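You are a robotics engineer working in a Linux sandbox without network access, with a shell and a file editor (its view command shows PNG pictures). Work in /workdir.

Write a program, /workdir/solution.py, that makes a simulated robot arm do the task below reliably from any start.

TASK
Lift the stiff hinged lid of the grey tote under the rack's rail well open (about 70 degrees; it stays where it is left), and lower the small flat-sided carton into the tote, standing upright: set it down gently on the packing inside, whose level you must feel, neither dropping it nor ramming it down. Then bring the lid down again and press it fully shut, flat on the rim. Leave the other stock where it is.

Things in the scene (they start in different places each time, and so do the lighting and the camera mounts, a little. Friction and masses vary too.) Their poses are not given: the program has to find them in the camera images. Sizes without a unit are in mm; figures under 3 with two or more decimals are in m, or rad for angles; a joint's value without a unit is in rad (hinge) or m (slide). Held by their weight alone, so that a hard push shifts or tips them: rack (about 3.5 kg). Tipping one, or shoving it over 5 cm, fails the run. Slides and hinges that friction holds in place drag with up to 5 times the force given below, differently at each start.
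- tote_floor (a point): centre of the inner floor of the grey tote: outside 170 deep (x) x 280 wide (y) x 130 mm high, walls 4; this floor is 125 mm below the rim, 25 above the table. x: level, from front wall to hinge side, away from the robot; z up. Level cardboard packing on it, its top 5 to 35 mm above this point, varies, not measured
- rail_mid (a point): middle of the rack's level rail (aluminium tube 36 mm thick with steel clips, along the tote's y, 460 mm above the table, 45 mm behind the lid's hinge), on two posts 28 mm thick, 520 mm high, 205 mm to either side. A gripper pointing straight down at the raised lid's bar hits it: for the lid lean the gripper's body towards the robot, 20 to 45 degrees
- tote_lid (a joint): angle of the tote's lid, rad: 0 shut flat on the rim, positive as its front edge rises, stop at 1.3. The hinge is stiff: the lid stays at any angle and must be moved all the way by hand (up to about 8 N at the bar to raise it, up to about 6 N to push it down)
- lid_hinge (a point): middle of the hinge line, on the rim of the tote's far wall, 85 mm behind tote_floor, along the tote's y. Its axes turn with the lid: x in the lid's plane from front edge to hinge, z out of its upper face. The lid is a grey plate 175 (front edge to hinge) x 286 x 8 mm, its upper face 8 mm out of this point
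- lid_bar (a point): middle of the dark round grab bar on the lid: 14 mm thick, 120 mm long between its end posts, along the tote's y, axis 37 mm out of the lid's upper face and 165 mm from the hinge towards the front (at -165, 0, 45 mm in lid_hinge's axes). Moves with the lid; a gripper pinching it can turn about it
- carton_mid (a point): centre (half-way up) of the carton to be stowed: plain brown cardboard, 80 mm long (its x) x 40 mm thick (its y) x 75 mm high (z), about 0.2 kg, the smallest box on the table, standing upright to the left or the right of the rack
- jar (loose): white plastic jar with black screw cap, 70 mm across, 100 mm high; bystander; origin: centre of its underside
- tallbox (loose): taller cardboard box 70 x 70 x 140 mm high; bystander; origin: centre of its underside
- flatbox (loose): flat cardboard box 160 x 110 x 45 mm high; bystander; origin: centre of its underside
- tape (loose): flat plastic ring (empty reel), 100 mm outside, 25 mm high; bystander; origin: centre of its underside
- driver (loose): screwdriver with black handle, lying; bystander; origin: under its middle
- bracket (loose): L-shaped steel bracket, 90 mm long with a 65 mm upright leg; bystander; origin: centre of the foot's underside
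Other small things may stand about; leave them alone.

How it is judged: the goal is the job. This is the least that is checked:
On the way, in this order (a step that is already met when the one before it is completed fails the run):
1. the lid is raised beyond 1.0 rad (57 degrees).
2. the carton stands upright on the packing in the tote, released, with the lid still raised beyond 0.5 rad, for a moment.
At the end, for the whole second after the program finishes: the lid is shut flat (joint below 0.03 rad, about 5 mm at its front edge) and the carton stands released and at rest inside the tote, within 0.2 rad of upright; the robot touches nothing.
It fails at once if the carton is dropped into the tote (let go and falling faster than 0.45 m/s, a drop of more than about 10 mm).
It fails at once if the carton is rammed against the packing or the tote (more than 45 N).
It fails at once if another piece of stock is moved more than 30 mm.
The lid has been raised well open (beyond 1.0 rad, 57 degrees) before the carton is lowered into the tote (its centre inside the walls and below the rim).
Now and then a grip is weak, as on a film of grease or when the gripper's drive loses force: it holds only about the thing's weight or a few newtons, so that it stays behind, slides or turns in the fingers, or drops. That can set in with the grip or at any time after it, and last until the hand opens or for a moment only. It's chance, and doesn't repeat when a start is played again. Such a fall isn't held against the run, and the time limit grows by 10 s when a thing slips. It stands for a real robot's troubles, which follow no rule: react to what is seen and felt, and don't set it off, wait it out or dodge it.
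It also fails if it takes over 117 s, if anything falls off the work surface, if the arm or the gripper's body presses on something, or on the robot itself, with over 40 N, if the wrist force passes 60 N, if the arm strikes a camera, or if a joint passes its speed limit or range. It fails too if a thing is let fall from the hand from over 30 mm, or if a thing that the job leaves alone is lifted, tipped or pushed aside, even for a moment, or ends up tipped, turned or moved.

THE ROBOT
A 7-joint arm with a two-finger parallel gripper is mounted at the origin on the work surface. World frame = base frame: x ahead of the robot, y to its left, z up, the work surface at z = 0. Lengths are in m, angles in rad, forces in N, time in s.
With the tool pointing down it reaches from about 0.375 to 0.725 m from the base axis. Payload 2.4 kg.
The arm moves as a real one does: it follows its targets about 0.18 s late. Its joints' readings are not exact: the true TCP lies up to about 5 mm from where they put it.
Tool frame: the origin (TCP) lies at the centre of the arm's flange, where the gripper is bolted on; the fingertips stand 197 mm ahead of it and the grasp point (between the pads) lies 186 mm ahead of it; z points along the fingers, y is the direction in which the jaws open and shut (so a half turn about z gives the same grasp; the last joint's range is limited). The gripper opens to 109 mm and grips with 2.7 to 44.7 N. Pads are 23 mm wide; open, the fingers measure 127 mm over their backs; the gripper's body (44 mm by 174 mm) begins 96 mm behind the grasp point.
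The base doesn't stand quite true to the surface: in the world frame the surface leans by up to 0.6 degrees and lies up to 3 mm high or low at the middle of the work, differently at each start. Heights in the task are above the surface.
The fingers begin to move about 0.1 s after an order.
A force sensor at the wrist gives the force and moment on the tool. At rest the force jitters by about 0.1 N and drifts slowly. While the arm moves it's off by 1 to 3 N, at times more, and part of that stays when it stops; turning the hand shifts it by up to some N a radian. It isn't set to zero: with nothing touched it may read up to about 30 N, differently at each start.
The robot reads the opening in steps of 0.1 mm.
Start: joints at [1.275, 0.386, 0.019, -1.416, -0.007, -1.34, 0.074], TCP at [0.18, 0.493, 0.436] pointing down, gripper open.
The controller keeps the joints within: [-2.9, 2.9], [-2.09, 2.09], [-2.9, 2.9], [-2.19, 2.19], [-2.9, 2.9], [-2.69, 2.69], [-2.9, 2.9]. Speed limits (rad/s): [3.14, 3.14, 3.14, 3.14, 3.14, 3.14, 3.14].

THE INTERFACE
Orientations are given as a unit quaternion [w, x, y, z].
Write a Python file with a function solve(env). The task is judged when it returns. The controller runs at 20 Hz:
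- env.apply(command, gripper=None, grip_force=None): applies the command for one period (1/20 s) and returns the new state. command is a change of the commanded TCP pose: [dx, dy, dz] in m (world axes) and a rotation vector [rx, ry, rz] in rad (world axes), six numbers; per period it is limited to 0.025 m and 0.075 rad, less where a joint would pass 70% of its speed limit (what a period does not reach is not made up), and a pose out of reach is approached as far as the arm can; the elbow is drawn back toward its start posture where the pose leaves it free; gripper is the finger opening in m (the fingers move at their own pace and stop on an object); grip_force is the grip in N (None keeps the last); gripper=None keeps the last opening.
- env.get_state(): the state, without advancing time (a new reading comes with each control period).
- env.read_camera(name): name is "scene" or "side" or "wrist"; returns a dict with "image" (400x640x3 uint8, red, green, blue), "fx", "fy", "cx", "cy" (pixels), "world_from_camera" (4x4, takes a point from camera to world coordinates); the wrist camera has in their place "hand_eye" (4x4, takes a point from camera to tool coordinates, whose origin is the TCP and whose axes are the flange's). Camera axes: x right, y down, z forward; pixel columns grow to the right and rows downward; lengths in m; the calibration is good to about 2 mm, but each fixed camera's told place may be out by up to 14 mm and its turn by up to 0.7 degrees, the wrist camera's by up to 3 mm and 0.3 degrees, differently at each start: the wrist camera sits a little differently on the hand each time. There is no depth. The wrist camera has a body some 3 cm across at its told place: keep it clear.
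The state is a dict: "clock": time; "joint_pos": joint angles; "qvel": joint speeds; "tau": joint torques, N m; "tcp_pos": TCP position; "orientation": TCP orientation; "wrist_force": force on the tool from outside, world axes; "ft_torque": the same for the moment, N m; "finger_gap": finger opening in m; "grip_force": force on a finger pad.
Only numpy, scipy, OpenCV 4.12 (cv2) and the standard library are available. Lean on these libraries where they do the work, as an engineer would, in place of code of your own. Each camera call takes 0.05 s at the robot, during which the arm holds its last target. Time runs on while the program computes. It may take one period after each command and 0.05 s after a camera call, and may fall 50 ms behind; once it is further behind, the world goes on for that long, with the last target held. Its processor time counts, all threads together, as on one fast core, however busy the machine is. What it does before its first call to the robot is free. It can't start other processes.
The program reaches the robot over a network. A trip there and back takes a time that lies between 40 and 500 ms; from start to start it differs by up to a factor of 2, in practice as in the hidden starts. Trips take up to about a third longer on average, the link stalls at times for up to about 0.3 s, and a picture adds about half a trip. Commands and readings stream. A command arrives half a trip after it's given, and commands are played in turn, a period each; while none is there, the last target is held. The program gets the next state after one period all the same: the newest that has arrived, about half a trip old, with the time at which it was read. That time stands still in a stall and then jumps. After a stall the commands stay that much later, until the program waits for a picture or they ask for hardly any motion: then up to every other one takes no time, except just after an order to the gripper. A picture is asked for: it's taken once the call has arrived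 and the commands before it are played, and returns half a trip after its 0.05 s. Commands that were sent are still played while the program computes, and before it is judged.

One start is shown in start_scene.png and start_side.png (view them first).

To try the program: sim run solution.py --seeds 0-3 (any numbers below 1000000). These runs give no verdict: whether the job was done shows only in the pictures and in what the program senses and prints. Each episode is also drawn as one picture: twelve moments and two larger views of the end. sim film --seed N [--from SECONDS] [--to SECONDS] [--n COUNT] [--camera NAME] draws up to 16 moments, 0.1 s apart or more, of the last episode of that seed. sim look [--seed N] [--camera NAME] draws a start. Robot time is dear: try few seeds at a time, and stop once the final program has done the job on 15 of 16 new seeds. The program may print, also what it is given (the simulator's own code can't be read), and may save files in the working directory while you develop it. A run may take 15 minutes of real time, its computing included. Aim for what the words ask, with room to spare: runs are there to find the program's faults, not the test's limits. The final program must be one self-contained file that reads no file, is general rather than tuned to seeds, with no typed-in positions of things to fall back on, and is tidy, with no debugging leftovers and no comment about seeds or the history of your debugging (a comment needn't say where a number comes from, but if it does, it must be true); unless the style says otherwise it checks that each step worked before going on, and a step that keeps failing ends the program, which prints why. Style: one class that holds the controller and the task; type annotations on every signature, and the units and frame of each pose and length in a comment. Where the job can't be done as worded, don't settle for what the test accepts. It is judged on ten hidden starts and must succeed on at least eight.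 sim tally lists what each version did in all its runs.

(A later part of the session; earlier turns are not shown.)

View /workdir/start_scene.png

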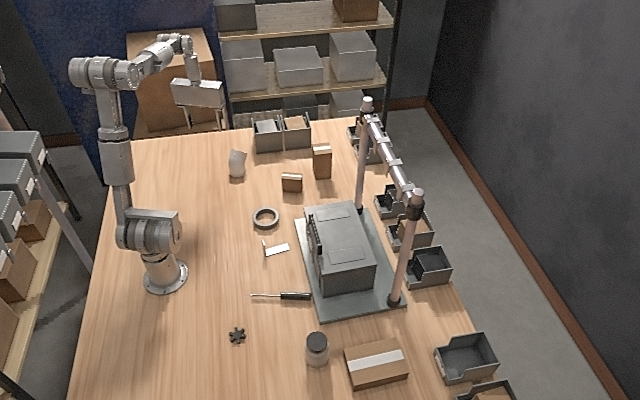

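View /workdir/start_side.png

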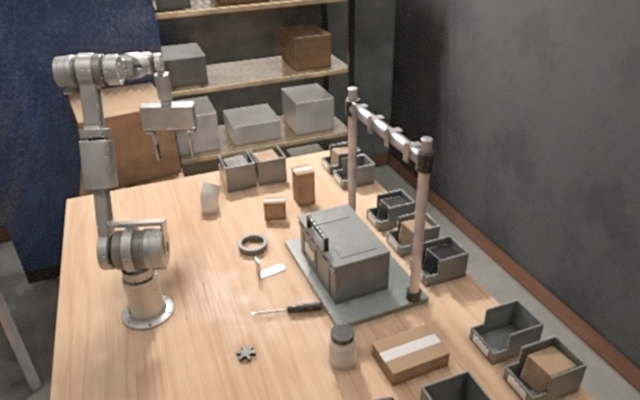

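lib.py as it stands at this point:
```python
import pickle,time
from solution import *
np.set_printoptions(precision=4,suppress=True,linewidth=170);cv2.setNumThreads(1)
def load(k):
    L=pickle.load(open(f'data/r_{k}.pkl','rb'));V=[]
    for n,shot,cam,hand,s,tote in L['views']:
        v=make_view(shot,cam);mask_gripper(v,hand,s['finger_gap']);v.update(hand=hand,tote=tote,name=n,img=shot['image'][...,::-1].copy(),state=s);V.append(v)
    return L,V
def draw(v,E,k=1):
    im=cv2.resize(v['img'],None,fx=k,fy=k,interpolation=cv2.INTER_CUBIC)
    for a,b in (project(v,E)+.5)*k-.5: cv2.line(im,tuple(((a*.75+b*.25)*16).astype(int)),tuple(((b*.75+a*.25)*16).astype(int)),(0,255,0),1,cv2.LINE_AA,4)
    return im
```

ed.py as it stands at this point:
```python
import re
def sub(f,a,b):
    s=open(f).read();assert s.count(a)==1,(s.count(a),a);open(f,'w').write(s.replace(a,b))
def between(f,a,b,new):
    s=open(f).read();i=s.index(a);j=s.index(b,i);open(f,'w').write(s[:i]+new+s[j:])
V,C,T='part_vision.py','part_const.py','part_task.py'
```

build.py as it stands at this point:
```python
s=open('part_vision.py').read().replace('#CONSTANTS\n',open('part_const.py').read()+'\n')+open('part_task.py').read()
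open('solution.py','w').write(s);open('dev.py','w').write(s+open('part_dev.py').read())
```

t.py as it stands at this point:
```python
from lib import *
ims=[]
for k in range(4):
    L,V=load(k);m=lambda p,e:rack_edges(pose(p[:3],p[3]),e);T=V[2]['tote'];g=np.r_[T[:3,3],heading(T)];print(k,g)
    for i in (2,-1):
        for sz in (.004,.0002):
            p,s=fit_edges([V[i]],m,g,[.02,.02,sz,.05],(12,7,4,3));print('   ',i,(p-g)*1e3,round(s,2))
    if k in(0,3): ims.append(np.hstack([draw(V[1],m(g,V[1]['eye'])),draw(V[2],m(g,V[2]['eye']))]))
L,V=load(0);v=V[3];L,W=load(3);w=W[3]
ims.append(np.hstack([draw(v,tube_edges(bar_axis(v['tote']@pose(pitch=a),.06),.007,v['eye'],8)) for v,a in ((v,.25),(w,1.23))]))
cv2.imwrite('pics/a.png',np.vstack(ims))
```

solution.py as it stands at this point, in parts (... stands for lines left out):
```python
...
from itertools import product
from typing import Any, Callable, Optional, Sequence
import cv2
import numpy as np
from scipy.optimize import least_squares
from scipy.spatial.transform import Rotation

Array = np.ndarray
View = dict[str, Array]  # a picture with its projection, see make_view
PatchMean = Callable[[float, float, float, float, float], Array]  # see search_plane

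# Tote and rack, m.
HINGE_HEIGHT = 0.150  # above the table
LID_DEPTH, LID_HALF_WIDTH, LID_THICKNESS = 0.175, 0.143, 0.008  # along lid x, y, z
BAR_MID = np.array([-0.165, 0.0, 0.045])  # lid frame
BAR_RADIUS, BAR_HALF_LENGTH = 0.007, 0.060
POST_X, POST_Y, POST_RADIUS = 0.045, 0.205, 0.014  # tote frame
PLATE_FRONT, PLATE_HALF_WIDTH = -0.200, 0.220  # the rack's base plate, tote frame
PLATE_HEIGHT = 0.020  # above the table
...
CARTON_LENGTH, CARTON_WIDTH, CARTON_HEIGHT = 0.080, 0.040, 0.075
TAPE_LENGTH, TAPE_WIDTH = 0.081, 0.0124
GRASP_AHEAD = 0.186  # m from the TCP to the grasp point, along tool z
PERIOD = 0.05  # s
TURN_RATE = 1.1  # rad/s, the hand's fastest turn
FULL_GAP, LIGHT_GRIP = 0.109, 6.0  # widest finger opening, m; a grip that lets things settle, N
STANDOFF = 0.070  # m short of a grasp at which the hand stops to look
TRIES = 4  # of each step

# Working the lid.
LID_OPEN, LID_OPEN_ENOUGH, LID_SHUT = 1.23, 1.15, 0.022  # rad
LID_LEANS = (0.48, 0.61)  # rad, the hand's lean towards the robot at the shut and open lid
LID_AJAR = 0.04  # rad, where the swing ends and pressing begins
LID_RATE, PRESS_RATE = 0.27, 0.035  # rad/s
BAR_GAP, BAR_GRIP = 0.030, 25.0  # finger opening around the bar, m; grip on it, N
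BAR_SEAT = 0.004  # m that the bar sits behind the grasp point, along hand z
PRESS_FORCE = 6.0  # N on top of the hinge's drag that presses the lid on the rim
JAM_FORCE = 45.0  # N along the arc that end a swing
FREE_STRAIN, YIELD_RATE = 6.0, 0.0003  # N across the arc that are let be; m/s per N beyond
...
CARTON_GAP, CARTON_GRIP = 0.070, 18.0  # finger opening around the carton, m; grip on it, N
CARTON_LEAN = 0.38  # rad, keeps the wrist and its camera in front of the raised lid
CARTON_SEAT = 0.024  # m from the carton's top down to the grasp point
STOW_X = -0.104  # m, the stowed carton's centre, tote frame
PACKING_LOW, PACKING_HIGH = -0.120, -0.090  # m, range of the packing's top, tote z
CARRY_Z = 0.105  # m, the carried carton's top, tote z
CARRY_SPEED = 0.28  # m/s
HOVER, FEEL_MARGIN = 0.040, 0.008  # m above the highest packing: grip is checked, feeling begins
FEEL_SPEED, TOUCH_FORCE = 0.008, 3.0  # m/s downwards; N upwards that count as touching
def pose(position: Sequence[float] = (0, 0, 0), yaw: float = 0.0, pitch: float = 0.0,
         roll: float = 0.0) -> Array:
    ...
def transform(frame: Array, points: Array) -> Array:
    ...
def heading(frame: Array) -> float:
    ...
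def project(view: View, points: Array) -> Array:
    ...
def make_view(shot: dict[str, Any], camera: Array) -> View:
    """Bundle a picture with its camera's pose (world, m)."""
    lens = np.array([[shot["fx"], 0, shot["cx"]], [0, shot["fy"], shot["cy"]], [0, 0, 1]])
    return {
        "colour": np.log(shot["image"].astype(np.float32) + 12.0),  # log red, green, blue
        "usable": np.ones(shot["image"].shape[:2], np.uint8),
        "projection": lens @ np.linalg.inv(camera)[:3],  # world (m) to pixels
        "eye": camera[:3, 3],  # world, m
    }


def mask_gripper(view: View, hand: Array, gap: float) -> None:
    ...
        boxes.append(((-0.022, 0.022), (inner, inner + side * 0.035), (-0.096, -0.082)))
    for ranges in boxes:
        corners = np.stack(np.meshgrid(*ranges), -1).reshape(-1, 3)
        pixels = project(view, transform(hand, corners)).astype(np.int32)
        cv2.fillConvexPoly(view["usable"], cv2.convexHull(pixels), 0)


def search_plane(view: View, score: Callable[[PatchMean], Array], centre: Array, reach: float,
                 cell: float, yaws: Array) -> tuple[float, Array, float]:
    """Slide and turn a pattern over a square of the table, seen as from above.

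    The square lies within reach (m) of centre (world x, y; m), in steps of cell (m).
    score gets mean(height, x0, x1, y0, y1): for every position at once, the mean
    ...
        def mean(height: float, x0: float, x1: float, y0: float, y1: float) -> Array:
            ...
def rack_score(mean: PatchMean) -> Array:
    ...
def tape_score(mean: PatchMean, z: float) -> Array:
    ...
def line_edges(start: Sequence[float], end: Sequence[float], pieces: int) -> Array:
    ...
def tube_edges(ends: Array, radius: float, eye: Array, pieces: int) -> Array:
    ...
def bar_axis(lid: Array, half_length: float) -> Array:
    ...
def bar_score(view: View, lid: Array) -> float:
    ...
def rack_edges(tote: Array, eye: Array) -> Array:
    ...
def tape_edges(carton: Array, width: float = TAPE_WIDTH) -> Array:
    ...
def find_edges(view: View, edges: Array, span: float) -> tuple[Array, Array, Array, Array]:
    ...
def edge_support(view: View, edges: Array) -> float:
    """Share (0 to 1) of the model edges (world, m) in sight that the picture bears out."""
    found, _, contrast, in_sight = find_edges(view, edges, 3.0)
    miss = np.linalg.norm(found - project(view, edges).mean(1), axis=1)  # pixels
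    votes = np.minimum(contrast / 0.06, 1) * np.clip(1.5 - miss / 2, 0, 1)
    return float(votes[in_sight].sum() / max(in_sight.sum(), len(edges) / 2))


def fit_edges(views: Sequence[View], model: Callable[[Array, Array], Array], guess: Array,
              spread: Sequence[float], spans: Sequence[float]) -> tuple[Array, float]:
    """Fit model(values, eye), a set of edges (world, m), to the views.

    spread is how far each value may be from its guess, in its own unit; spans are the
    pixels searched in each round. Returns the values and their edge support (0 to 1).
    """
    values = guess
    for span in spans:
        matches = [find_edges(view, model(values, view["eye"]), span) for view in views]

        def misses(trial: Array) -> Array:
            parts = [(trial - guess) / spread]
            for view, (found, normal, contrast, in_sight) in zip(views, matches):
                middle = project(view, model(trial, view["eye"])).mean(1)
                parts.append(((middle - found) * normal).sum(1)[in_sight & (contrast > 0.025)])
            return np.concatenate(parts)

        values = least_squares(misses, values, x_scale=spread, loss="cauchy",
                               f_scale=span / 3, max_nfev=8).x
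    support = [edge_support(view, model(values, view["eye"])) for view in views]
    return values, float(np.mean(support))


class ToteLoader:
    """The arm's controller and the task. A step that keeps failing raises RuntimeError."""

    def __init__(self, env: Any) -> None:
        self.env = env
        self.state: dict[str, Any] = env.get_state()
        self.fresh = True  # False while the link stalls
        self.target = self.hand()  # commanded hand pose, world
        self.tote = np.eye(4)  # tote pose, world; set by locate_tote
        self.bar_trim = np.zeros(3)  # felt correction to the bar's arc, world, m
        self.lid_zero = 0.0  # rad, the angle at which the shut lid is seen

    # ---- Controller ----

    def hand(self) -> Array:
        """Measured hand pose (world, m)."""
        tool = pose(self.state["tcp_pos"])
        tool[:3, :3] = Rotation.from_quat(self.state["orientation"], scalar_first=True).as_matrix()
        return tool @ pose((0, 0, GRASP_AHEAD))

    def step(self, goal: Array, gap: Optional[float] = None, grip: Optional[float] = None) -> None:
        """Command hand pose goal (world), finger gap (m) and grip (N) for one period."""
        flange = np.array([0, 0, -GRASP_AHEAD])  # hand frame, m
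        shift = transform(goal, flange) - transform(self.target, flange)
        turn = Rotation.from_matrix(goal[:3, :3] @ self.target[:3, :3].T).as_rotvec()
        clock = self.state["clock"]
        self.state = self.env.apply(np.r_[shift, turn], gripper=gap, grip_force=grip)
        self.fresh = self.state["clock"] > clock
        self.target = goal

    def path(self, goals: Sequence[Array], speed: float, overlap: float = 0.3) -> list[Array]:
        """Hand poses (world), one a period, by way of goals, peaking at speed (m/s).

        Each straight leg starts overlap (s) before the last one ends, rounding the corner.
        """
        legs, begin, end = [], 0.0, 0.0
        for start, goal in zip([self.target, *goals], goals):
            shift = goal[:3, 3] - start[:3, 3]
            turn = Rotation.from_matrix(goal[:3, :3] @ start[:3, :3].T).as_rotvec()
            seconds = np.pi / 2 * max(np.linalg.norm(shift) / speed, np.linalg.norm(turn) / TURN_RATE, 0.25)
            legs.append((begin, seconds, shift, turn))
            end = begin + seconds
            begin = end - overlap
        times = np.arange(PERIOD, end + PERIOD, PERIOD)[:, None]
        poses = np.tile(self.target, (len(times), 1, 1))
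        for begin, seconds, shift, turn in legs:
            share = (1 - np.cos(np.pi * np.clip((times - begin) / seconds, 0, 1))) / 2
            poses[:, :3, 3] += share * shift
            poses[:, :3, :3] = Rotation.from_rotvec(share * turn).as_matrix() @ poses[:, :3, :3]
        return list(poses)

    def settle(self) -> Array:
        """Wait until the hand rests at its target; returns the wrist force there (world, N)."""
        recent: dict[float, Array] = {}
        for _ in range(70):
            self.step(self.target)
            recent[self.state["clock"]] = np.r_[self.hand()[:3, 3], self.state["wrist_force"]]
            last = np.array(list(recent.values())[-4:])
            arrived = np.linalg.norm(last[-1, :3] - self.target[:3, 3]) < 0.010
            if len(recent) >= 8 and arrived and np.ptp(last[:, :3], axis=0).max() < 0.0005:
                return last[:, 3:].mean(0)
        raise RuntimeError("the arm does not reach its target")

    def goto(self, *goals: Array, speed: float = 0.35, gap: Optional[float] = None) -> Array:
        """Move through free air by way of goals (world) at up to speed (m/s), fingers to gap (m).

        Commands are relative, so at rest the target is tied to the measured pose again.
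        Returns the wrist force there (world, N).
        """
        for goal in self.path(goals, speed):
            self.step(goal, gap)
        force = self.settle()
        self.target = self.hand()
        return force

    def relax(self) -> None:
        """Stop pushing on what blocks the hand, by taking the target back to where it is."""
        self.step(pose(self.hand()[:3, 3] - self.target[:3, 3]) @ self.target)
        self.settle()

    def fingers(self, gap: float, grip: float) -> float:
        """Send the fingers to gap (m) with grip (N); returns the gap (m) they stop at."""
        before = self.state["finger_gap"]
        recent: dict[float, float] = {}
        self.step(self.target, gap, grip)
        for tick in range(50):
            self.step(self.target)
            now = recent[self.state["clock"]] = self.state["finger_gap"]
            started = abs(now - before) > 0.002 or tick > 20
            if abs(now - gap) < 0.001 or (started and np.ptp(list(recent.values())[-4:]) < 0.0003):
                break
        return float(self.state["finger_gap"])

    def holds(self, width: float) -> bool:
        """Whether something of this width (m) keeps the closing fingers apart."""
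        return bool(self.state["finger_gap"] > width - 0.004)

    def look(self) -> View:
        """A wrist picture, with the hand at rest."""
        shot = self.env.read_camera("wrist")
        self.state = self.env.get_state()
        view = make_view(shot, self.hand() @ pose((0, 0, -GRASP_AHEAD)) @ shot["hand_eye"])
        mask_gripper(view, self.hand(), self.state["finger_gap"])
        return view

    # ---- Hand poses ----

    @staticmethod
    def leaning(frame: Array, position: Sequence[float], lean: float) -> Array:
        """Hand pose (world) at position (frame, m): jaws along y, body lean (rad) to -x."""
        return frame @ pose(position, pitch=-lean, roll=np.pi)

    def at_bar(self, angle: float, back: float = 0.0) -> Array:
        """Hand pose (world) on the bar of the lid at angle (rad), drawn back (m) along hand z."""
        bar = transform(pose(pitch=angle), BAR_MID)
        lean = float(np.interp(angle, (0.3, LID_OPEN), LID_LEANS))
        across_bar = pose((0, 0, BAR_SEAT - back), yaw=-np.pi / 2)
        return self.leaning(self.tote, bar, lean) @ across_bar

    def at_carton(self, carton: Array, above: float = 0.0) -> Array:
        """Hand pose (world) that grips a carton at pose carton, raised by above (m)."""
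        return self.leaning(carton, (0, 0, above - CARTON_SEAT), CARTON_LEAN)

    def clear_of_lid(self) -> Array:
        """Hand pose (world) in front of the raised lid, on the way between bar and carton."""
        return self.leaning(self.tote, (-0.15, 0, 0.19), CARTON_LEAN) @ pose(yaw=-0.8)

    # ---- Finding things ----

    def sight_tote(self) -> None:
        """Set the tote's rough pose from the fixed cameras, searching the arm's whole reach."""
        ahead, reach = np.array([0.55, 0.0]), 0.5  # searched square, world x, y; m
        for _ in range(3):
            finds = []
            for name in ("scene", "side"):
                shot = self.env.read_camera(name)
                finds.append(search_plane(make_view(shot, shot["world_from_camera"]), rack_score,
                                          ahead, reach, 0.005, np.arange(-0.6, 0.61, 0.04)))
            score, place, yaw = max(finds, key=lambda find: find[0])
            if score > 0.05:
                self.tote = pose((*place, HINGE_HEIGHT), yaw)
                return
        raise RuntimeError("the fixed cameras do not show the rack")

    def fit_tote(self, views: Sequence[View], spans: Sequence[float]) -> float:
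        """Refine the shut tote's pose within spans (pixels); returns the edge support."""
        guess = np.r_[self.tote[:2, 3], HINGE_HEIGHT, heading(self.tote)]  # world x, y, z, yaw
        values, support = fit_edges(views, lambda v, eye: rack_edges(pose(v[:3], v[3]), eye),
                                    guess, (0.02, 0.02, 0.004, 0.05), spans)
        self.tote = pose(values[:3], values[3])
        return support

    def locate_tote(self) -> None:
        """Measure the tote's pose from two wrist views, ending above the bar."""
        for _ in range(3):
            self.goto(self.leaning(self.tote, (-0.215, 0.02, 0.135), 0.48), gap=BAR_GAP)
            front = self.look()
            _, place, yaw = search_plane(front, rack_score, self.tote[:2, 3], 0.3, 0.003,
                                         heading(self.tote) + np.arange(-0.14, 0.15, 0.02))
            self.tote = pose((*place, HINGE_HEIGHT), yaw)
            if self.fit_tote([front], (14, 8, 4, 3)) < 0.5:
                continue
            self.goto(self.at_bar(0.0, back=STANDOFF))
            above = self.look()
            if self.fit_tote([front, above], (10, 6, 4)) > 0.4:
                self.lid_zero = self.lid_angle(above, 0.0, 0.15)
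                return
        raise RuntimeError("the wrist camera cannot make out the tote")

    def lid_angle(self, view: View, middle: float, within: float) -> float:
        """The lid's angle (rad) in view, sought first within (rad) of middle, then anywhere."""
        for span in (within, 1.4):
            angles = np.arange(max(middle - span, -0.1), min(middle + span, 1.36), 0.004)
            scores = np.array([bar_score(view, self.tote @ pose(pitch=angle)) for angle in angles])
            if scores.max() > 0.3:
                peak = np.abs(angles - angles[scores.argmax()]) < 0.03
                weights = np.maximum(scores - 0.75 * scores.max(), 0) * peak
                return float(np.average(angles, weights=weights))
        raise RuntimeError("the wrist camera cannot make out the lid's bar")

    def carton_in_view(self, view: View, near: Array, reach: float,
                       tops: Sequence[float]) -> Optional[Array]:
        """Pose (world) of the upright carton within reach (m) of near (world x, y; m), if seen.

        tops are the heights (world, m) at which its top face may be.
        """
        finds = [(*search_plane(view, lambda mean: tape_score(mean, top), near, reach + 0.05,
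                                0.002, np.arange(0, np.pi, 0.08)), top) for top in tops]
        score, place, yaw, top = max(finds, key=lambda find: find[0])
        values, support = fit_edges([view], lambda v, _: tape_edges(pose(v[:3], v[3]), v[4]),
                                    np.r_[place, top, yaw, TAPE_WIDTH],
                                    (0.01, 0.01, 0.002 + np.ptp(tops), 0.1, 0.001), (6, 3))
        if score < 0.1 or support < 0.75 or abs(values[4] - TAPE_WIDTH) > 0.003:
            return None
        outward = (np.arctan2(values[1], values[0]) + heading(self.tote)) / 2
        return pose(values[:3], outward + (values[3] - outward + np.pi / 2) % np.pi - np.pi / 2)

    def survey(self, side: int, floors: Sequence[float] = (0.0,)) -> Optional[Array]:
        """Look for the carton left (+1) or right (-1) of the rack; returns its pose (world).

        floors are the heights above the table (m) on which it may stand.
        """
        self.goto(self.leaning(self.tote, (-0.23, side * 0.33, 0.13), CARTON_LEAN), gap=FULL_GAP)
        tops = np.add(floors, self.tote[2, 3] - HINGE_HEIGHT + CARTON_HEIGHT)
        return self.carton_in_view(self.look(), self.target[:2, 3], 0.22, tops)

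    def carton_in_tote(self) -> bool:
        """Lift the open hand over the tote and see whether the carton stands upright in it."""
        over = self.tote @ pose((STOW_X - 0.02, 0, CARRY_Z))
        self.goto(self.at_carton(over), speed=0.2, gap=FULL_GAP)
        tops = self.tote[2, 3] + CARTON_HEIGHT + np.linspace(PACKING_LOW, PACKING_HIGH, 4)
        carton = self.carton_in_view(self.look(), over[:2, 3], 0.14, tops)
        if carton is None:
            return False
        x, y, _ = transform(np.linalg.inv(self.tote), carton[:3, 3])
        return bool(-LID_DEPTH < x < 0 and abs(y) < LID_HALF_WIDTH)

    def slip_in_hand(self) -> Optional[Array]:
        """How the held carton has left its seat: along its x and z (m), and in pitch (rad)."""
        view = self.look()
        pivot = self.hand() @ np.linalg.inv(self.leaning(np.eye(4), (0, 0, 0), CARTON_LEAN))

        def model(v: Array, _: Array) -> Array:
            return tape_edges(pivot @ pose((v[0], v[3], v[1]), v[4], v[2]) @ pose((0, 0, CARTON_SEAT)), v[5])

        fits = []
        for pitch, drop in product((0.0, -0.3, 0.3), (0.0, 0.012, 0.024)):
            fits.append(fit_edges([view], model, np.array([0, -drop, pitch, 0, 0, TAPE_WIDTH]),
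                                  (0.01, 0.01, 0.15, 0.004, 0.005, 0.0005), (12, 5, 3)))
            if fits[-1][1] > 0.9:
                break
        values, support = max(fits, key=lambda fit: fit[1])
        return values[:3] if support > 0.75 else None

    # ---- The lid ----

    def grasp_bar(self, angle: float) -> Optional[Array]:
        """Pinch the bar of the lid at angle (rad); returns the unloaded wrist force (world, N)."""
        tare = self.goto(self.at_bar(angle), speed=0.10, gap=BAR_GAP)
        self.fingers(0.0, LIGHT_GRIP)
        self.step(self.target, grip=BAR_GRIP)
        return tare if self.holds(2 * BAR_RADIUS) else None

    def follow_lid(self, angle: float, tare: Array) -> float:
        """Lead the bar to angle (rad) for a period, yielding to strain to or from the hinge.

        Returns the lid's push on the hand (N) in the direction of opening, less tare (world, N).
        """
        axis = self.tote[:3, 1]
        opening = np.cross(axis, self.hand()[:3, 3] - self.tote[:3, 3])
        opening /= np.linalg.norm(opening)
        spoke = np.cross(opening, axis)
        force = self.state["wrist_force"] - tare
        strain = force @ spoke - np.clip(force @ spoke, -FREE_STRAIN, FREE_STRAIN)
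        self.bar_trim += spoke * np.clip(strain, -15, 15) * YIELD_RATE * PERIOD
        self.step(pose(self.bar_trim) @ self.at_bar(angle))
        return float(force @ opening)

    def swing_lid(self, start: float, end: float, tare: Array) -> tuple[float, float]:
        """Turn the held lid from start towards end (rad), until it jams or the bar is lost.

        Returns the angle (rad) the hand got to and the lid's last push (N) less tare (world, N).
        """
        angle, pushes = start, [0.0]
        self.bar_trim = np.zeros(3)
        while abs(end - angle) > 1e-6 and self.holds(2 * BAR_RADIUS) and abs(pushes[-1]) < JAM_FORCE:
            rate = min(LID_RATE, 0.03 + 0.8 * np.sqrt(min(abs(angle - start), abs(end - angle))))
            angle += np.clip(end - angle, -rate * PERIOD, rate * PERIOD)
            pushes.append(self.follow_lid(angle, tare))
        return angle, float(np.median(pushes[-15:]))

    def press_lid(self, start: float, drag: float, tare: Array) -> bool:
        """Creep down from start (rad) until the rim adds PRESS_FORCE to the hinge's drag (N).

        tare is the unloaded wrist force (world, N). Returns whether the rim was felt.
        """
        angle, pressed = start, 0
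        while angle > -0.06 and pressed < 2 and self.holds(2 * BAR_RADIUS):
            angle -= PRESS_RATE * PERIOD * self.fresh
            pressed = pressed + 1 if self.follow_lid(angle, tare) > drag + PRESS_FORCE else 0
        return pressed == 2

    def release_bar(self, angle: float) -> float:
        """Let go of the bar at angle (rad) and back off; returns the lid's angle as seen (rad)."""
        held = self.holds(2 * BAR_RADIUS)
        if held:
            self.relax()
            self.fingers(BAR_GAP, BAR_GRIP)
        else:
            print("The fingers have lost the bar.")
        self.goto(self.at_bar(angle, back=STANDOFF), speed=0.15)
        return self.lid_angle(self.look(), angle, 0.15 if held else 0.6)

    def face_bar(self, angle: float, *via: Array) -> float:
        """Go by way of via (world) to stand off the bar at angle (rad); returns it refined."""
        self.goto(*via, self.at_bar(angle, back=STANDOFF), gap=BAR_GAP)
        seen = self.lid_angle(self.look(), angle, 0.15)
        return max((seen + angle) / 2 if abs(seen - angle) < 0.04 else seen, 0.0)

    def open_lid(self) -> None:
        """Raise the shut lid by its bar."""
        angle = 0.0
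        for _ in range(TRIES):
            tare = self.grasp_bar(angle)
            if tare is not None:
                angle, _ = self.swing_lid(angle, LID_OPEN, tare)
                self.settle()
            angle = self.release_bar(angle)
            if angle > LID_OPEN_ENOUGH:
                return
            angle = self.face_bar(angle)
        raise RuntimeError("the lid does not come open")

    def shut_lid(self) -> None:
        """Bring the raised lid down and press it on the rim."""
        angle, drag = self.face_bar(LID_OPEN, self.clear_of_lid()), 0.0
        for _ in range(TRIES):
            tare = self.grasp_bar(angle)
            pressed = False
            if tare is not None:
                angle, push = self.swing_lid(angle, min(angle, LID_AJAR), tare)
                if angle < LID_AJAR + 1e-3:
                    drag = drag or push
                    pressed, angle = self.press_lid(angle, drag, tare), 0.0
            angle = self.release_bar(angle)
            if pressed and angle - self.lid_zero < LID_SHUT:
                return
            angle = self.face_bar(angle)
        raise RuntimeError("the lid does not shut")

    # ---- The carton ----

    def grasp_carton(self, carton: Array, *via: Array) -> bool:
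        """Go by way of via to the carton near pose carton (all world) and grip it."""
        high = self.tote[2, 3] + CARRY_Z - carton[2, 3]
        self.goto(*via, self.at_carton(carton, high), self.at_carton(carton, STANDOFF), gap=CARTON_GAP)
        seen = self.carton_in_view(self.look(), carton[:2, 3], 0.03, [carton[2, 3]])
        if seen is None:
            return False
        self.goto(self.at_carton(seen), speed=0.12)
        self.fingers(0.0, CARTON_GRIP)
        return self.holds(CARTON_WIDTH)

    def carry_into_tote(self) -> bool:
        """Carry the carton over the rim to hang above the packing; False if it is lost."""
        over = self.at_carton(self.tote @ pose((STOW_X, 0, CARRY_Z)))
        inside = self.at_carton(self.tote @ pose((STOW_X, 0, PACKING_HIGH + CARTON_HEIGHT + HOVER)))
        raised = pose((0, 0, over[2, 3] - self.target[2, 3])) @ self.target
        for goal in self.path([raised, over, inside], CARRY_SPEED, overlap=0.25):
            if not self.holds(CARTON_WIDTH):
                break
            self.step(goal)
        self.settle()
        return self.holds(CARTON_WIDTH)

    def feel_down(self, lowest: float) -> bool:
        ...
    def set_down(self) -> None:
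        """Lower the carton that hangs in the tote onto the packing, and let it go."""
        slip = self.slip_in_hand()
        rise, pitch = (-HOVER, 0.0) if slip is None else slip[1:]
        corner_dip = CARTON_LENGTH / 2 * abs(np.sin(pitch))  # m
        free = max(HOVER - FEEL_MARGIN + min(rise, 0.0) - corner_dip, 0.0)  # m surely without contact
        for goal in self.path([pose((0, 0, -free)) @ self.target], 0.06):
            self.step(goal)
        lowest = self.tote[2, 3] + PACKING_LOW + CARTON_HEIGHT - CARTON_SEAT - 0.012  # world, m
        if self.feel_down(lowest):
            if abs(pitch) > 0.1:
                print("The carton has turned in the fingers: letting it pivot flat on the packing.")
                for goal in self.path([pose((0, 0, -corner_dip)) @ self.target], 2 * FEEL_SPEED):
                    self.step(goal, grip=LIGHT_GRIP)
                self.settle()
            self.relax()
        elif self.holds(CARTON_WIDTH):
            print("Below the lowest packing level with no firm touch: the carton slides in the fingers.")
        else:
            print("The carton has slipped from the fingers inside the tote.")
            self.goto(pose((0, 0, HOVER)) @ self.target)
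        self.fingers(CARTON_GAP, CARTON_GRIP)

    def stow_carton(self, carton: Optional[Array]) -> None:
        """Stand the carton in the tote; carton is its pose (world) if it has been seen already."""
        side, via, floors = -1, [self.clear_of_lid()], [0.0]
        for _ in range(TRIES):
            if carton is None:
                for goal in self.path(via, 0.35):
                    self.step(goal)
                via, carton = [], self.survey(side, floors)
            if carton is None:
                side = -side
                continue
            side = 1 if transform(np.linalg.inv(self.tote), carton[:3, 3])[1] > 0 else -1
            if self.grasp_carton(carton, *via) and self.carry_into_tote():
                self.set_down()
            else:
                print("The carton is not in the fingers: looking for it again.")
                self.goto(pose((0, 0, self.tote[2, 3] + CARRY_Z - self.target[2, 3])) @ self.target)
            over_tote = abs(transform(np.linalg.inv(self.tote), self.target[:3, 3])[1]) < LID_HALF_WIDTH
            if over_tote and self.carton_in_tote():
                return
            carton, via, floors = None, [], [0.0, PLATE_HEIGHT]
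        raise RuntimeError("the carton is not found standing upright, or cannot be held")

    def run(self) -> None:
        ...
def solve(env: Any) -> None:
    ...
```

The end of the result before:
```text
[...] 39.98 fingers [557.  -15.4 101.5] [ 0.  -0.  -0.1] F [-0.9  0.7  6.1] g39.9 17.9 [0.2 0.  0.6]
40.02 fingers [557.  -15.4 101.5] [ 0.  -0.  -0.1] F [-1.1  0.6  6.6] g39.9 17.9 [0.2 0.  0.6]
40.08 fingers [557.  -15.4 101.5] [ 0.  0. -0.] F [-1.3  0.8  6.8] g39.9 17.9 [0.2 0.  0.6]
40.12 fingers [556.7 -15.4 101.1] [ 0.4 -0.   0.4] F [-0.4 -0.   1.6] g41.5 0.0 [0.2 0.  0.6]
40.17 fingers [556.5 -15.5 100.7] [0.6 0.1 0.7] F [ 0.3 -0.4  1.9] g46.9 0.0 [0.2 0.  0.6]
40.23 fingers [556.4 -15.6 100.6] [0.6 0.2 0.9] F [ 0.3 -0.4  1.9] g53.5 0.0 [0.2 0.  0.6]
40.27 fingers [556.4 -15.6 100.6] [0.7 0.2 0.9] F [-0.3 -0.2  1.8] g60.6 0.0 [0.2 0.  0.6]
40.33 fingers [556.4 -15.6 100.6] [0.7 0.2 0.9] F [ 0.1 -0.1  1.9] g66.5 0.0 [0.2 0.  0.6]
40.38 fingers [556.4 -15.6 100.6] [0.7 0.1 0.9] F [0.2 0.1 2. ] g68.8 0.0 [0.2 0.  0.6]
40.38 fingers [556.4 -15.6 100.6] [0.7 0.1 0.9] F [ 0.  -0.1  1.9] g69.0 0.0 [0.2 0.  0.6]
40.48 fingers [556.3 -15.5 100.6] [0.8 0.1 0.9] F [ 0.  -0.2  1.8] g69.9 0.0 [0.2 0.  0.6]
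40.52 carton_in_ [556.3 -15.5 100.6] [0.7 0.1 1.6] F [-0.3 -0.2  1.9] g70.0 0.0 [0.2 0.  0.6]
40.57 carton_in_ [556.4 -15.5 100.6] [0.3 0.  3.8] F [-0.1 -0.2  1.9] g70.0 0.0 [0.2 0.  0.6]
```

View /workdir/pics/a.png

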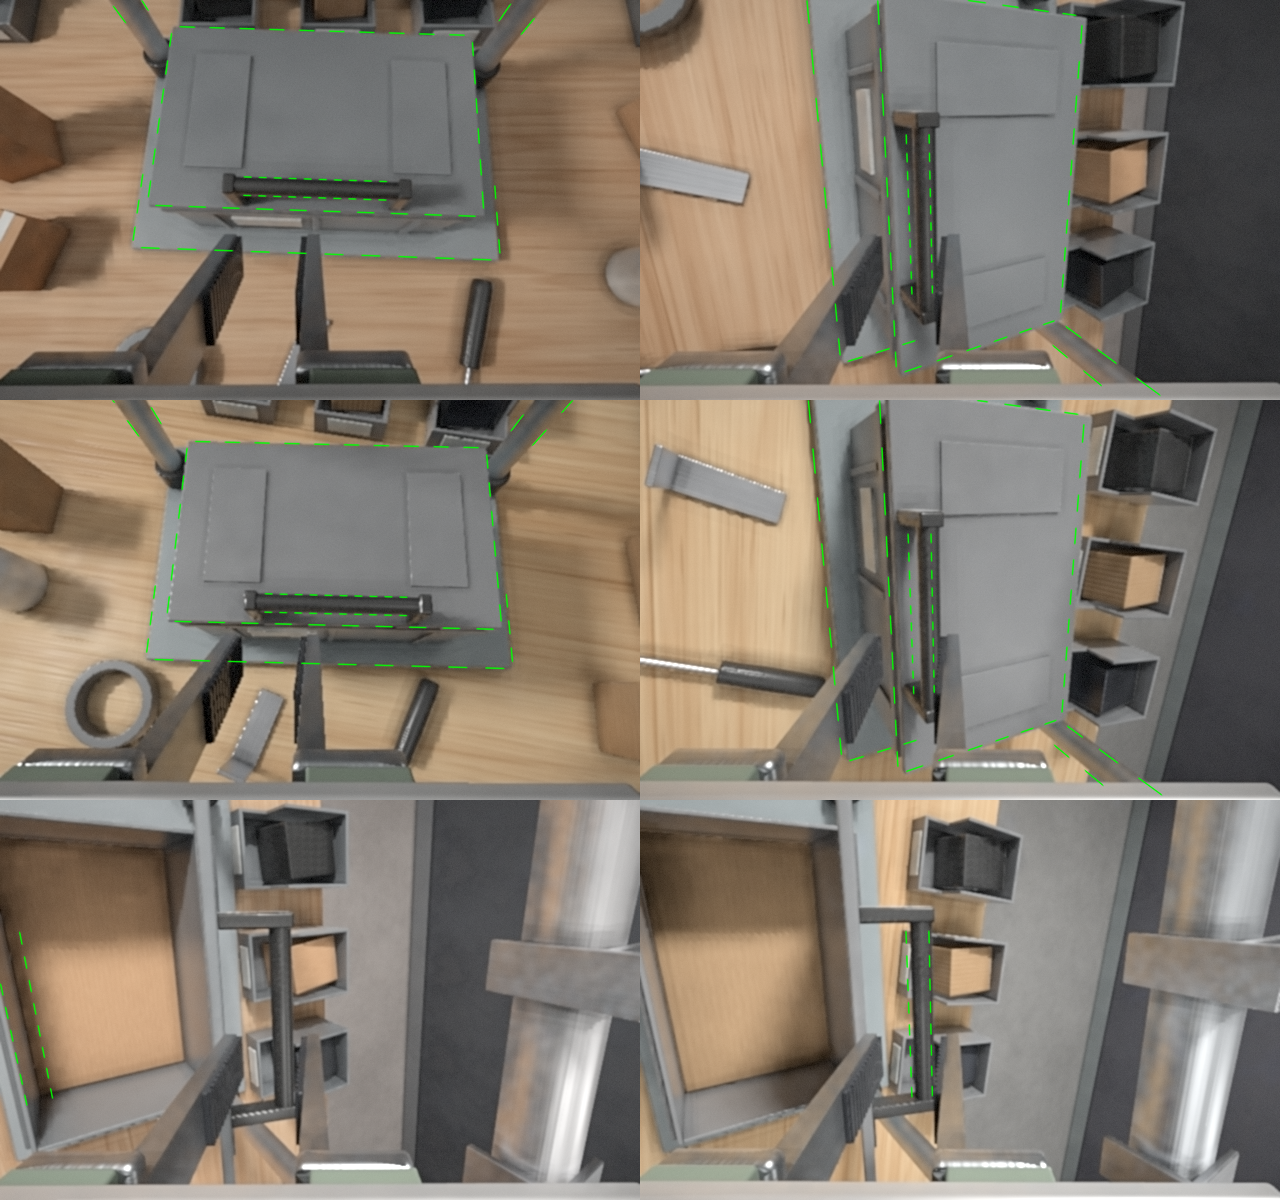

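```bash
cd /workdir; cat > t.py <<'E'
from lib import *
import solution as S
for k in range(4):
    L,V=load(k);T=V[2]['tote'];vs=[V[1],V[2]]+[v for v in V if v['name']=='survey']
    def m(p,e):
        v=[v for v in vs if v['eye'] is e][0]
        S.PLATE_FRONT,S.PLATE_HALF_WIDTH,S.PLATE_HEIGHT=p[7:10]
        return rack_edges(pose(p[:3],p[3],p[10],p[11]),e)-v['hand'][:3,:3]@p[4:7]
    g=np.r_[T[:3,3],heading(T),0,0,0,-.2,.22,.02,0,0]
    p,s=fit_edges(vs,m,g,[.02,.02,.005,.05,.003,.003,.003,.01,.01,.01,.01,.01],(12,7,4,3,3));print(p,round(s,2),V[3]['tote'][:3,3])
    vs=vs[:2];g[7:10]=-.2,.22,.02
    p,s=fit_edges(vs,m,g,[.02,.02,.004,.05,.002,.002,1e-6,1e-6,1e-6,1e-6,1e-6,1e-6],(10,6,4));print(p,round(s,2))
def lid_edges(lid,eye):
    x,y=-LID_DEPTH,LID_HALF_WIDTH
    front=transform(lid,np.vstack([line_edges((x,-y,f),(x,y,f),12) for f in (0,LID_THICKNESS)]))
    bar=tube_edges(bar_axis(lid,.057),.007,eye,8)
    return front,bar
A=np.arange(-.1,1.36,.004);ims=[]
for k in range(4):
    L,V=load(k)
    for v in [V[2]]+[v for v in V if v['name'] in('release_bar',)][:2]:
        T=V[3]['tote'];s=[]
        for a in A:
            lid=T@pose(pitch=a);f,b=lid_edges(lid,v['eye'])
            post=transform(lid,np.vstack([line_edges((-.173,y,.012),(-.173,y,.05),4) for y in (.06,.07)]))
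            s.append([bar_score(v,lid),edge_support(v,f),edge_support(v,b),edge_support(v,post)])
        s=np.array(s);im=np.full((240,len(A)+20,3),255,np.uint8)
        for j,c in enumerate([(0,0,255),(0,160,0),(255,0,0),(0,190,255)]):cv2.polylines(im,[np.c_[np.arange(len(A)),220-200*s[:,j]].astype(np.int32)],False,c)
        cv2.polylines(im,[np.c_[np.arange(len(A)),220-200*s.mean(1)].astype(np.int32)],False,0,2);ims.append(im)
cv2.imwrite('pics/a.png',np.vstack([np.hstack(ims[i:i+3]) for i in range(0,12,3)]))
E
python3 t.py
```

View /workdir/pics/a.png

```text
[ 0.6911  0.0223  0.1488 -0.0324  0.0021 -0.0013 -0.0001 -0.2003  0.2195  0.0197  0.0016  0.0105] 0.64 [0.6904 0.0212 0.1504]
[ 0.6915  0.0225  0.1491 -0.0362  0.0023 -0.001   0.     -0.2     0.22    0.02    0.      0.    ] 0.77
[ 0.6852 -0.0018  0.1458  0.0412  0.0023  0.0014 -0.0011 -0.2     0.2185  0.0216  0.0089  0.0038] 0.57 [ 0.6842 -0.0006  0.1447]
[ 0.6861 -0.0016  0.1449  0.038   0.0023  0.0013  0.     -0.2     0.22    0.02    0.      0.    ] 0.88
[ 0.662  -0.0334  0.1459  0.1032  0.0006 -0.0011 -0.001  -0.1993  0.2188  0.0211 -0.0057  0.0066] 0.54 [ 0.6623 -0.0341  0.1452]
[ 0.6625 -0.0335  0.1451  0.0991  0.0009 -0.0007  0.     -0.2     0.22    0.02   -0.      0.    ] 0.78
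[ 0.6618  0.0031  0.1454  0.1404  0.0028 -0.0028 -0.     -0.2025  0.2197  0.0197 -0.004   0.0089] 0.53 [ 0.6597 -0.0013  0.1514]
[ 0.6615  0.0031  0.146   0.1355  0.0029 -0.0023  0.     -0.2     0.22    0.02    0.      0.    ] 0.73
```

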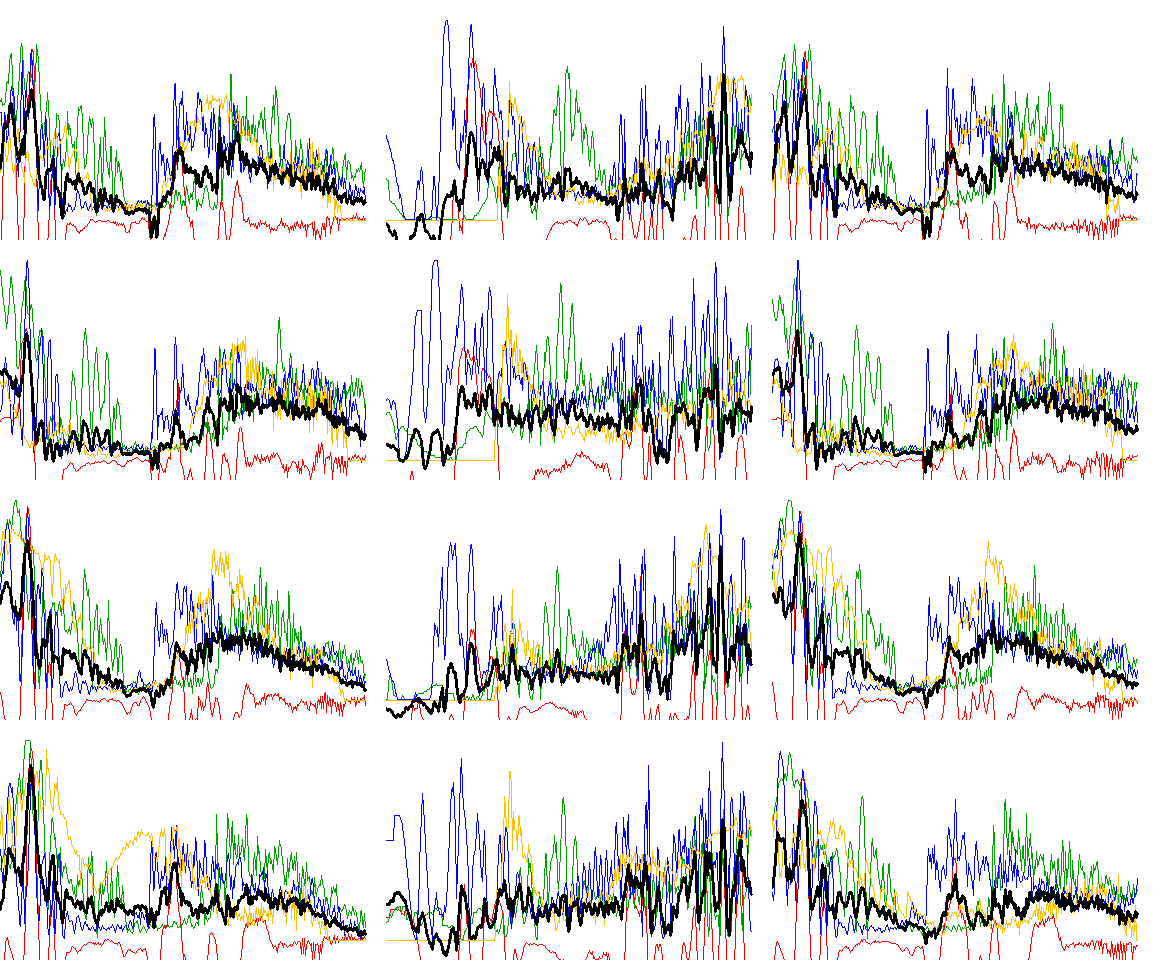

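```bash
cd /workdir; cat > e3.py <<'E'
from ed import *
sub(V,'def fit_edges(views: Sequence[View], model: Callable[[Array, Array], Array]','''def lid_score(view: View, lid: Array) -> float:
    """How well (up to 1) the bar, its post and the front edge show for the lid at pose lid."""
    x, y = -LID_DEPTH, LID_HALF_WIDTH
    lines = [line_edges((x, -y, z), (x, y, z), 12) for z in (0, LID_THICKNESS)]
    x = BAR_MID[0] - BAR_RADIUS
    lines += [line_edges((x, y, 0.012), (x, y, 0.050), 4) for y in (BAR_HALF_LENGTH, BAR_HALF_LENGTH + 0.010)]
    bar = tube_edges(bar_axis(lid, 0.95 * BAR_HALF_LENGTH), BAR_RADIUS, view["eye"], 8)
    edges = np.vstack([transform(lid, np.vstack(lines)), bar])
    return (bar_score(view, lid) + 2 * edge_support(view, edges)) / 3


def fit_edges(views: Sequence[View], model: Callable[[Array, View], Array]''')
s=open(V).read().replace('model(values, view["eye"])','model(values, view)').replace('model(trial, view["eye"])','model(trial, view)').replace('model(values, eye)','model(values, view)');open(V,'w').write(s)
sub(V,'''        "eye": camera[:3, 3],  # world, m
''','''        "eye": camera[:3, 3],  # world, m
        "axes": camera[:3, :3],  # the camera's, in the world
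''')
sub(T,'''        view = make_view(shot, self.hand() @ pose((0, 0, -GRASP_AHEAD)) @ shot["hand_eye"])
''','''        camera = self.hand() @ pose((0, 0, -GRASP_AHEAD)) @ shot["hand_eye"]
        view = make_view(shot, camera @ pose((*self.camera_trim, 0)))
''')
sub(T,'''        self.bar_trim = np.zeros(3)  # felt''','''        self.camera_trim = np.zeros(2)  # correction to the wrist camera's place, its x, y; m
        self.bar_trim = np.zeros(3)  # felt''')
between(T,'    def fit_tote','    def carton_in_view','''    def fit_tote(self, views: Sequence[View], spans: Sequence[float]) -> tuple[Array, float]:
        """Refine the shut tote's pose, searching within spans (pixels).

        Returns the wrist camera's offset (its x, y; m), which only views with the hand
        turned differently can tell, and the edge support.
        """
        def model(v: Array, view: View) -> Array:
            return rack_edges(pose(v[:3], v[3]), view["eye"]) - view["axes"][:, :2] @ v[4:]

        guess = np.r_[self.tote[:2, 3], HINGE_HEIGHT, heading(self.tote), 0, 0]
        play = 0.002 if len(views) > 1 else 1e-5  # m
        values, support = fit_edges(views, model, guess, (0.02, 0.02, 0.004, 0.05, play, play), spans)
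        self.tote = pose(values[:3], values[3])
        return values[4:], support

    def locate_tote(self) -> None:
        """Measure the tote's pose from two wrist views, ending above the bar."""
        for _ in range(TRIES):
            self.goto(self.leaning(self.tote, (-0.215, 0.02, 0.135), LID_LEANS[0]), gap=BAR_GAP)
            front = self.look()
            _, place, yaw = search_plane(front, rack_score, self.tote[:2, 3], 0.3, 0.003,
                                         heading(self.tote) + np.arange(-0.14, 0.15, 0.02))
            self.tote = pose((*place, HINGE_HEIGHT), yaw)
            if self.fit_tote([front], (14, 8, 4, 3))[1] < 0.5:
                continue
            self.goto(self.at_bar(0.0, back=STANDOFF))
            offset, support = self.fit_tote([front, self.look()], (12, 7, 4))
            if support > 0.45:
                self.camera_trim = offset
                self.lid_zero = self.lid_angle([self.look()], 0.0, 0.04)
                return
        raise RuntimeError("the wrist camera cannot make out the tote")

    def lid_angle(self, views: Sequence[View], middle: float, within: float) -> float:
        """The lid's angle (rad) in views, sought no further than within (rad) from middle (rad)."""
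        angles = np.arange(max(middle - within, -0.04), min(middle + within, 1.33), 0.004)
        scores = np.array([np.mean([lid_score(view, self.tote @ pose(pitch=angle)) for view in views])
                           for angle in angles])
        if scores.max() < 0.25:
            raise RuntimeError("the wrist camera cannot make out the lid")
        peak = np.abs(angles - angles[scores.argmax()]) < 0.025
        return float(np.average(angles, weights=np.maximum(scores - 0.7 * scores.max(), 0) * peak))

''')
sub(T,'def model(v: Array, _: Array)','def model(v: Array, _: View)')
sub(T,'score < 0.1 or support < 0.75','score < 0.13 or support < 0.8')
sub(T,'return self.leaning(self.tote, bar','return pose(self.bar_trim) @ self.leaning(self.tote, bar')
sub(T,'self.step(pose(self.bar_trim) @ self.at_bar(angle))','self.step(self.at_bar(angle))')
sub(T,'''        self.bar_trim = np.zeros(3)
        while''','        while')
sub(T,'''        tare = self.goto(self.at_bar(angle), speed=0.10, gap=BAR_GAP)
''','''        tare = self.state["wrist_force"]
        self.goto(self.at_bar(angle), speed=0.10)
''')
sub(T,'Pinch the bar of the lid at angle (rad); returns the unloaded wrist force (world, N).','From the standoff, pinch the bar at angle (rad); returns the free wrist force (world, N).')
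sub(T,'''keeps the closing fingers apart."""
        return bool(self.state["finger_gap"] > width - 0.004)''','''is what the closed fingers stand on."""
        return bool(-0.004 < self.state["finger_gap"] - width < 0.008)''')
between(T,'    def release_bar','    # ---- The carton','''    def release_bar(self, angle: float) -> None:
        """Let go of the bar at angle (rad) and draw back to the standoff."""
        if self.holds(2 * BAR_RADIUS):
            self.relax()
        self.fingers(BAR_GAP, BAR_GRIP)
        self.goto(self.at_bar(angle, back=STANDOFF), speed=0.15)

    def find_bar(self, angle: float) -> float:
        """From the standoff at angle (rad), find the bar anew and face it; returns its angle.

        Two viewpoints tell the bar from dark edges behind it.
        """
        views = [self.look()]
        self.bar_trim = np.zeros(3)
        self.goto(self.at_bar(angle, back=STANDOFF) @ pose((0, -0.03, 0)), speed=0.15)
        angle = max(self.lid_angle([*views, self.look()], angle, 0.35), 0.0)
        self.goto(self.at_bar(angle, back=STANDOFF), speed=0.15)
        return angle

    def open_lid(self) -> None:
        """Raise the shut lid; it is open if the fingers still hold its bar at the top."""
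        angle = 0.0
        for _ in range(TRIES):
            tare = self.grasp_bar(angle)
            if tare is not None:
                angle, _ = self.swing_lid(angle, LID_OPEN, tare)
                self.settle()
            opened = angle == LID_OPEN and self.holds(2 * BAR_RADIUS)
            self.release_bar(angle)
            if opened:
                return
            print("The lid has not come all the way up: taking the bar again.")
            angle = self.find_bar(angle)
        raise RuntimeError("the lid does not come open")

    def shut_lid(self) -> None:
        """Bring the raised lid down, press it on the rim and see that it lies as it did at first."""
        angle, drag = LID_OPEN, 0.0
        self.goto(self.clear_of_lid(), self.at_bar(angle, back=STANDOFF), gap=BAR_GAP)
        for attempt in range(TRIES):
            tare = self.grasp_bar(angle)
            pressed = False
            if tare is not None:
                angle, push = self.swing_lid(angle, min(angle, LID_AJAR), tare)
                if angle <= LID_AJAR:
                    drag = max(drag, push)
                    pressed = self.press_lid(angle, drag + PRESS_FORCE * (1 + attempt / 3), tare)
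                    angle = 0.0
            self.release_bar(angle)
            if pressed and self.lid_angle([self.look()], 0.0, 0.2) - self.lid_zero < LID_SHUT:
                return
            print("The lid is not shut yet: taking the bar again.")
            angle = self.find_bar(angle)
        raise RuntimeError("the lid does not shut")

''')
sub(T,'start: float, drag: float, tare','start: float, force: float, tare')
sub(T,"until the rim adds PRESS_FORCE to the hinge's drag (N).","until the lid pushes back with force (N).")
sub(T,'> drag + PRESS_FORCE else','> force else')
sub(T,'abs(end - angle) > 1e-6','angle != end')
sub(T,'angle += np.clip(end - angle, -rate * PERIOD, rate * PERIOD)','angle = float(np.clip(end, angle - rate * PERIOD, angle + rate * PERIOD))')
sub(T,'angle > -0.06 and','angle > -0.08 and')
sub(T,'for _ in range(3):\n            finds','for _ in range(TRIES):\n            finds')
sub(C,'LID_OPEN, LID_OPEN_ENOUGH, LID_SHUT = 1.23, 1.15, 0.022  # rad','LID_OPEN, LID_SHUT = 1.23, 0.020  # rad: raised to this; counts as shut below this')
E
python3 e3.py; python3 build.py; cat > summ.py <<'E'
import sys
from lib import *
for k in range(int(sys.argv[1]),int(sys.argv[2])+1):
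    L,V=load(k);ev=L['ev'];g=lambda n:[e.split('-> ')[1] for e in ev if n+' ->' in e]
    print(k,'rack',[x[1:6] for x in g('search_plane')[:2]],'fit',g('fit_tote')[-1:],'lid',g('lid_angle'),'swing',g('swing_lid'),'slip',g('slip_in_hand'),'feel',g('feel_down'))
    pk={};last=None
    for n,t,h,s,tr in L['steps']:
        if n in('grasp_bar',) or (n=='feel_down' and last=='set_down'):f0=s['wrist_force']
        if n in('swing_lid','press_lid','feel_down','relax'):pk[n]=max(pk.get(n,0),round(float(np.linalg.norm(s['wrist_force']-f0))))
        last=n
    T=V[3]['tote'];m=lambda p,v:rack_edges(pose(p[:3],p[3]),v['eye']);p=[fit_edges([V[i]],m,np.r_[T[:3,3],heading(T)],[.02,.02,1e-6,.05],(12,7,4,3))[0] for i in (3,-1)]
    print('    ',pk,'tote',p[0],'shift',((p[1]-p[0])*1e3).round(1),'mingrip',min([round(s['grip_force'],1) for n,t,h,s,_ in L['steps'] if n in('carry_into_tote','feel_down')]+[99]))
E
sim run dev.py --seeds 4-9; python3 summ.py 4 9
```

```text
seed 4: ran (61.38 s, 1.09 s of it while the program computed)
  peaks (forces smoothed over 0.04 s; joint_speed as a share of its limit): {'wrist_N': 27.7, 'joint_speed': 0.63}
  printed:
    Done: the carton stands in the tote and the lid is shut.
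    log 5
seed 5: ran (66.78 s, 1.97 s of it while the program computed)
  peaks (forces smoothed over 0.04 s; joint_speed as a share of its limit): {'wrist_N': 27.96, 'joint_speed': 0.36}
  printed:
    The carton is not in the fingers: looking for it again.
    Done: the carton stands in the tote and the lid is shut.
    log 7
seed 6: ran (58.62 s, 1.18 s of it while the program computed)
  peaks (forces smoothed over 0.04 s; joint_speed as a share of its limit): {'wrist_N': 30.64, 'joint_speed': 0.54}
  printed:
    Done: the carton stands in the tote and the lid is shut.
    log 4
seed 7: ran (63.85 s, 1.38 s of it while the program computed)
  peaks (forces smoothed over 0.04 s; joint_speed as a share of its limit): {'wrist_N': 25.41, 'joint_speed': 0.4}
  printed:
    Done: the carton stands in the tote and the lid is shut.
    log 6
seed 8: ran (58.8 s, 1.13 s of it while the program computed)
  peaks (forces smoothed over 0.04 s; joint_speed as a share of its limit): {'wrist_N': 26.3, 'joint_speed': 0.63}
  printed:
    Done: the carton stands in the tote and the lid is shut.
    log 8
seed 9: ran (60.33 s, 1.25 s of it while the program computed)
  peaks (forces smoothed over 0.04 s; joint_speed as a share of its limit): {'wrist_N': 21.85, 'joint_speed': 0.39}
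  printed:
    Done: the carton stands in the tote and the lid is shut.
    log 9
seed 4 drawn, picture: /workdir/pics/film_13_4.png
seed 5 drawn, picture: /workdir/pics/film_13_5.png
seed 6 drawn, picture: /workdir/pics/film_13_6.png
seed 7 drawn, picture: /workdir/pics/film_13_7.png
seed 8 drawn, picture: /workdir/pics/film_13_8.png
seed 9 drawn, picture: /workdir/pics/film_13_9.png
6 run
4 rack ['0.141', '0.154'] fit ['([-0.0022 -0.0009], 0.6889)'] lid ['0.0109', '0.0069'] swing ['(1.2300, -7.7243)', '(0.0400, 5.0962)'] slip ['[0.0003 0.001  0.0144]'] feel ['True']
     {'swing_lid': 22, 'relax': 30, 'feel_down': 21, 'press_lid': 19} tote [ 0.685  -0.0219  0.1483 -0.0462] shift [-0.5 -0.5  0.  -5.4] mingrip 18.0
5 rack ['0.147', '0.114'] fit ['([-0.0016 -0.0002], 0.7384)'] lid ['0.0012', '0.0015'] swing ['(1.2300, -8.6237)', '(0.0400, 5.5693)'] slip ['[ 0.001   0.0008 -0.0107]'] feel ['True']
     {'swing_lid': 21, 'relax': 26, 'feel_down': 25, 'press_lid': 17} tote [ 0.6737 -0.0142  0.1462  0.1044] shift [ -1.2  13.5   0.  -15.1] mingrip 18.0
6 rack ['0.155', '0.145'] fit ['([-0.0009 -0.0018], 0.8230)'] lid ['0.0000', '-0.0036'] swing ['(1.2300, -8.7158)', '(0.0400, 5.3550)'] slip ['[ 0.0005  0.0013 -0.0234]'] feel ['True']
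     {'swing_lid': 19, 'relax': 25, 'feel_down': 24, 'press_lid': 17} tote [0.6568 0.0029 0.1475 0.1287] shift [-0.1 -0.1 -0.  -1.2] mingrip 18.0
7 rack ['0.134', '0.119'] fit ['([-0.0016  0.0018], 0.7971)'] lid ['0.0037', '0.0049'] swing ['(1.2300, -8.9350)', '(0.0400, 6.0696)'] slip ['[-0.0004  0.0008  0.0023]'] feel ['True']
     {'swing_lid': 17, 'relax': 29, 'feel_down': 17, 'press_lid': 19} tote [ 0.6799 -0.0618  0.1442 -0.1021] shift [-0.  -0.5 -0.  -1.3] mingrip 0.0
8 rack ['0.120', '0.129'] fit ['([-0.0003 -0.0009], 0.7734)'] lid ['0.0080', '0.0072'] swing ['(1.2300, -8.0139)', '(0.0400, 5.4780)'] slip ['[ 0.0012  0.0026 -0.0122]'] feel ['True']
     {'swing_lid': 19, 'relax': 26, 'feel_down': 18, 'press_lid': 20} tote [0.6729 0.0655 0.1463 0.078 ] shift [-0.1 -0.3  0.   1.1] mingrip 18.0
9 rack ['0.147', '0.105'] fit ['([-0.0027  0.0004], 0.8271)'] lid ['0.0063', '0.0050'] swing ['(1.2300, -6.6622)', '(0.0400, 2.9703)'] slip ['[ 0.0004 -0.0004  0.0077]'] feel ['True']
     {'swing_lid': 18, 'relax': 21, 'feel_down': 23, 'press_lid': 15} tote [0.6846 0.0022 0.1445 0.0717] shift [-0.8 12.1 -0.  -9.7] mingrip 18.0
```

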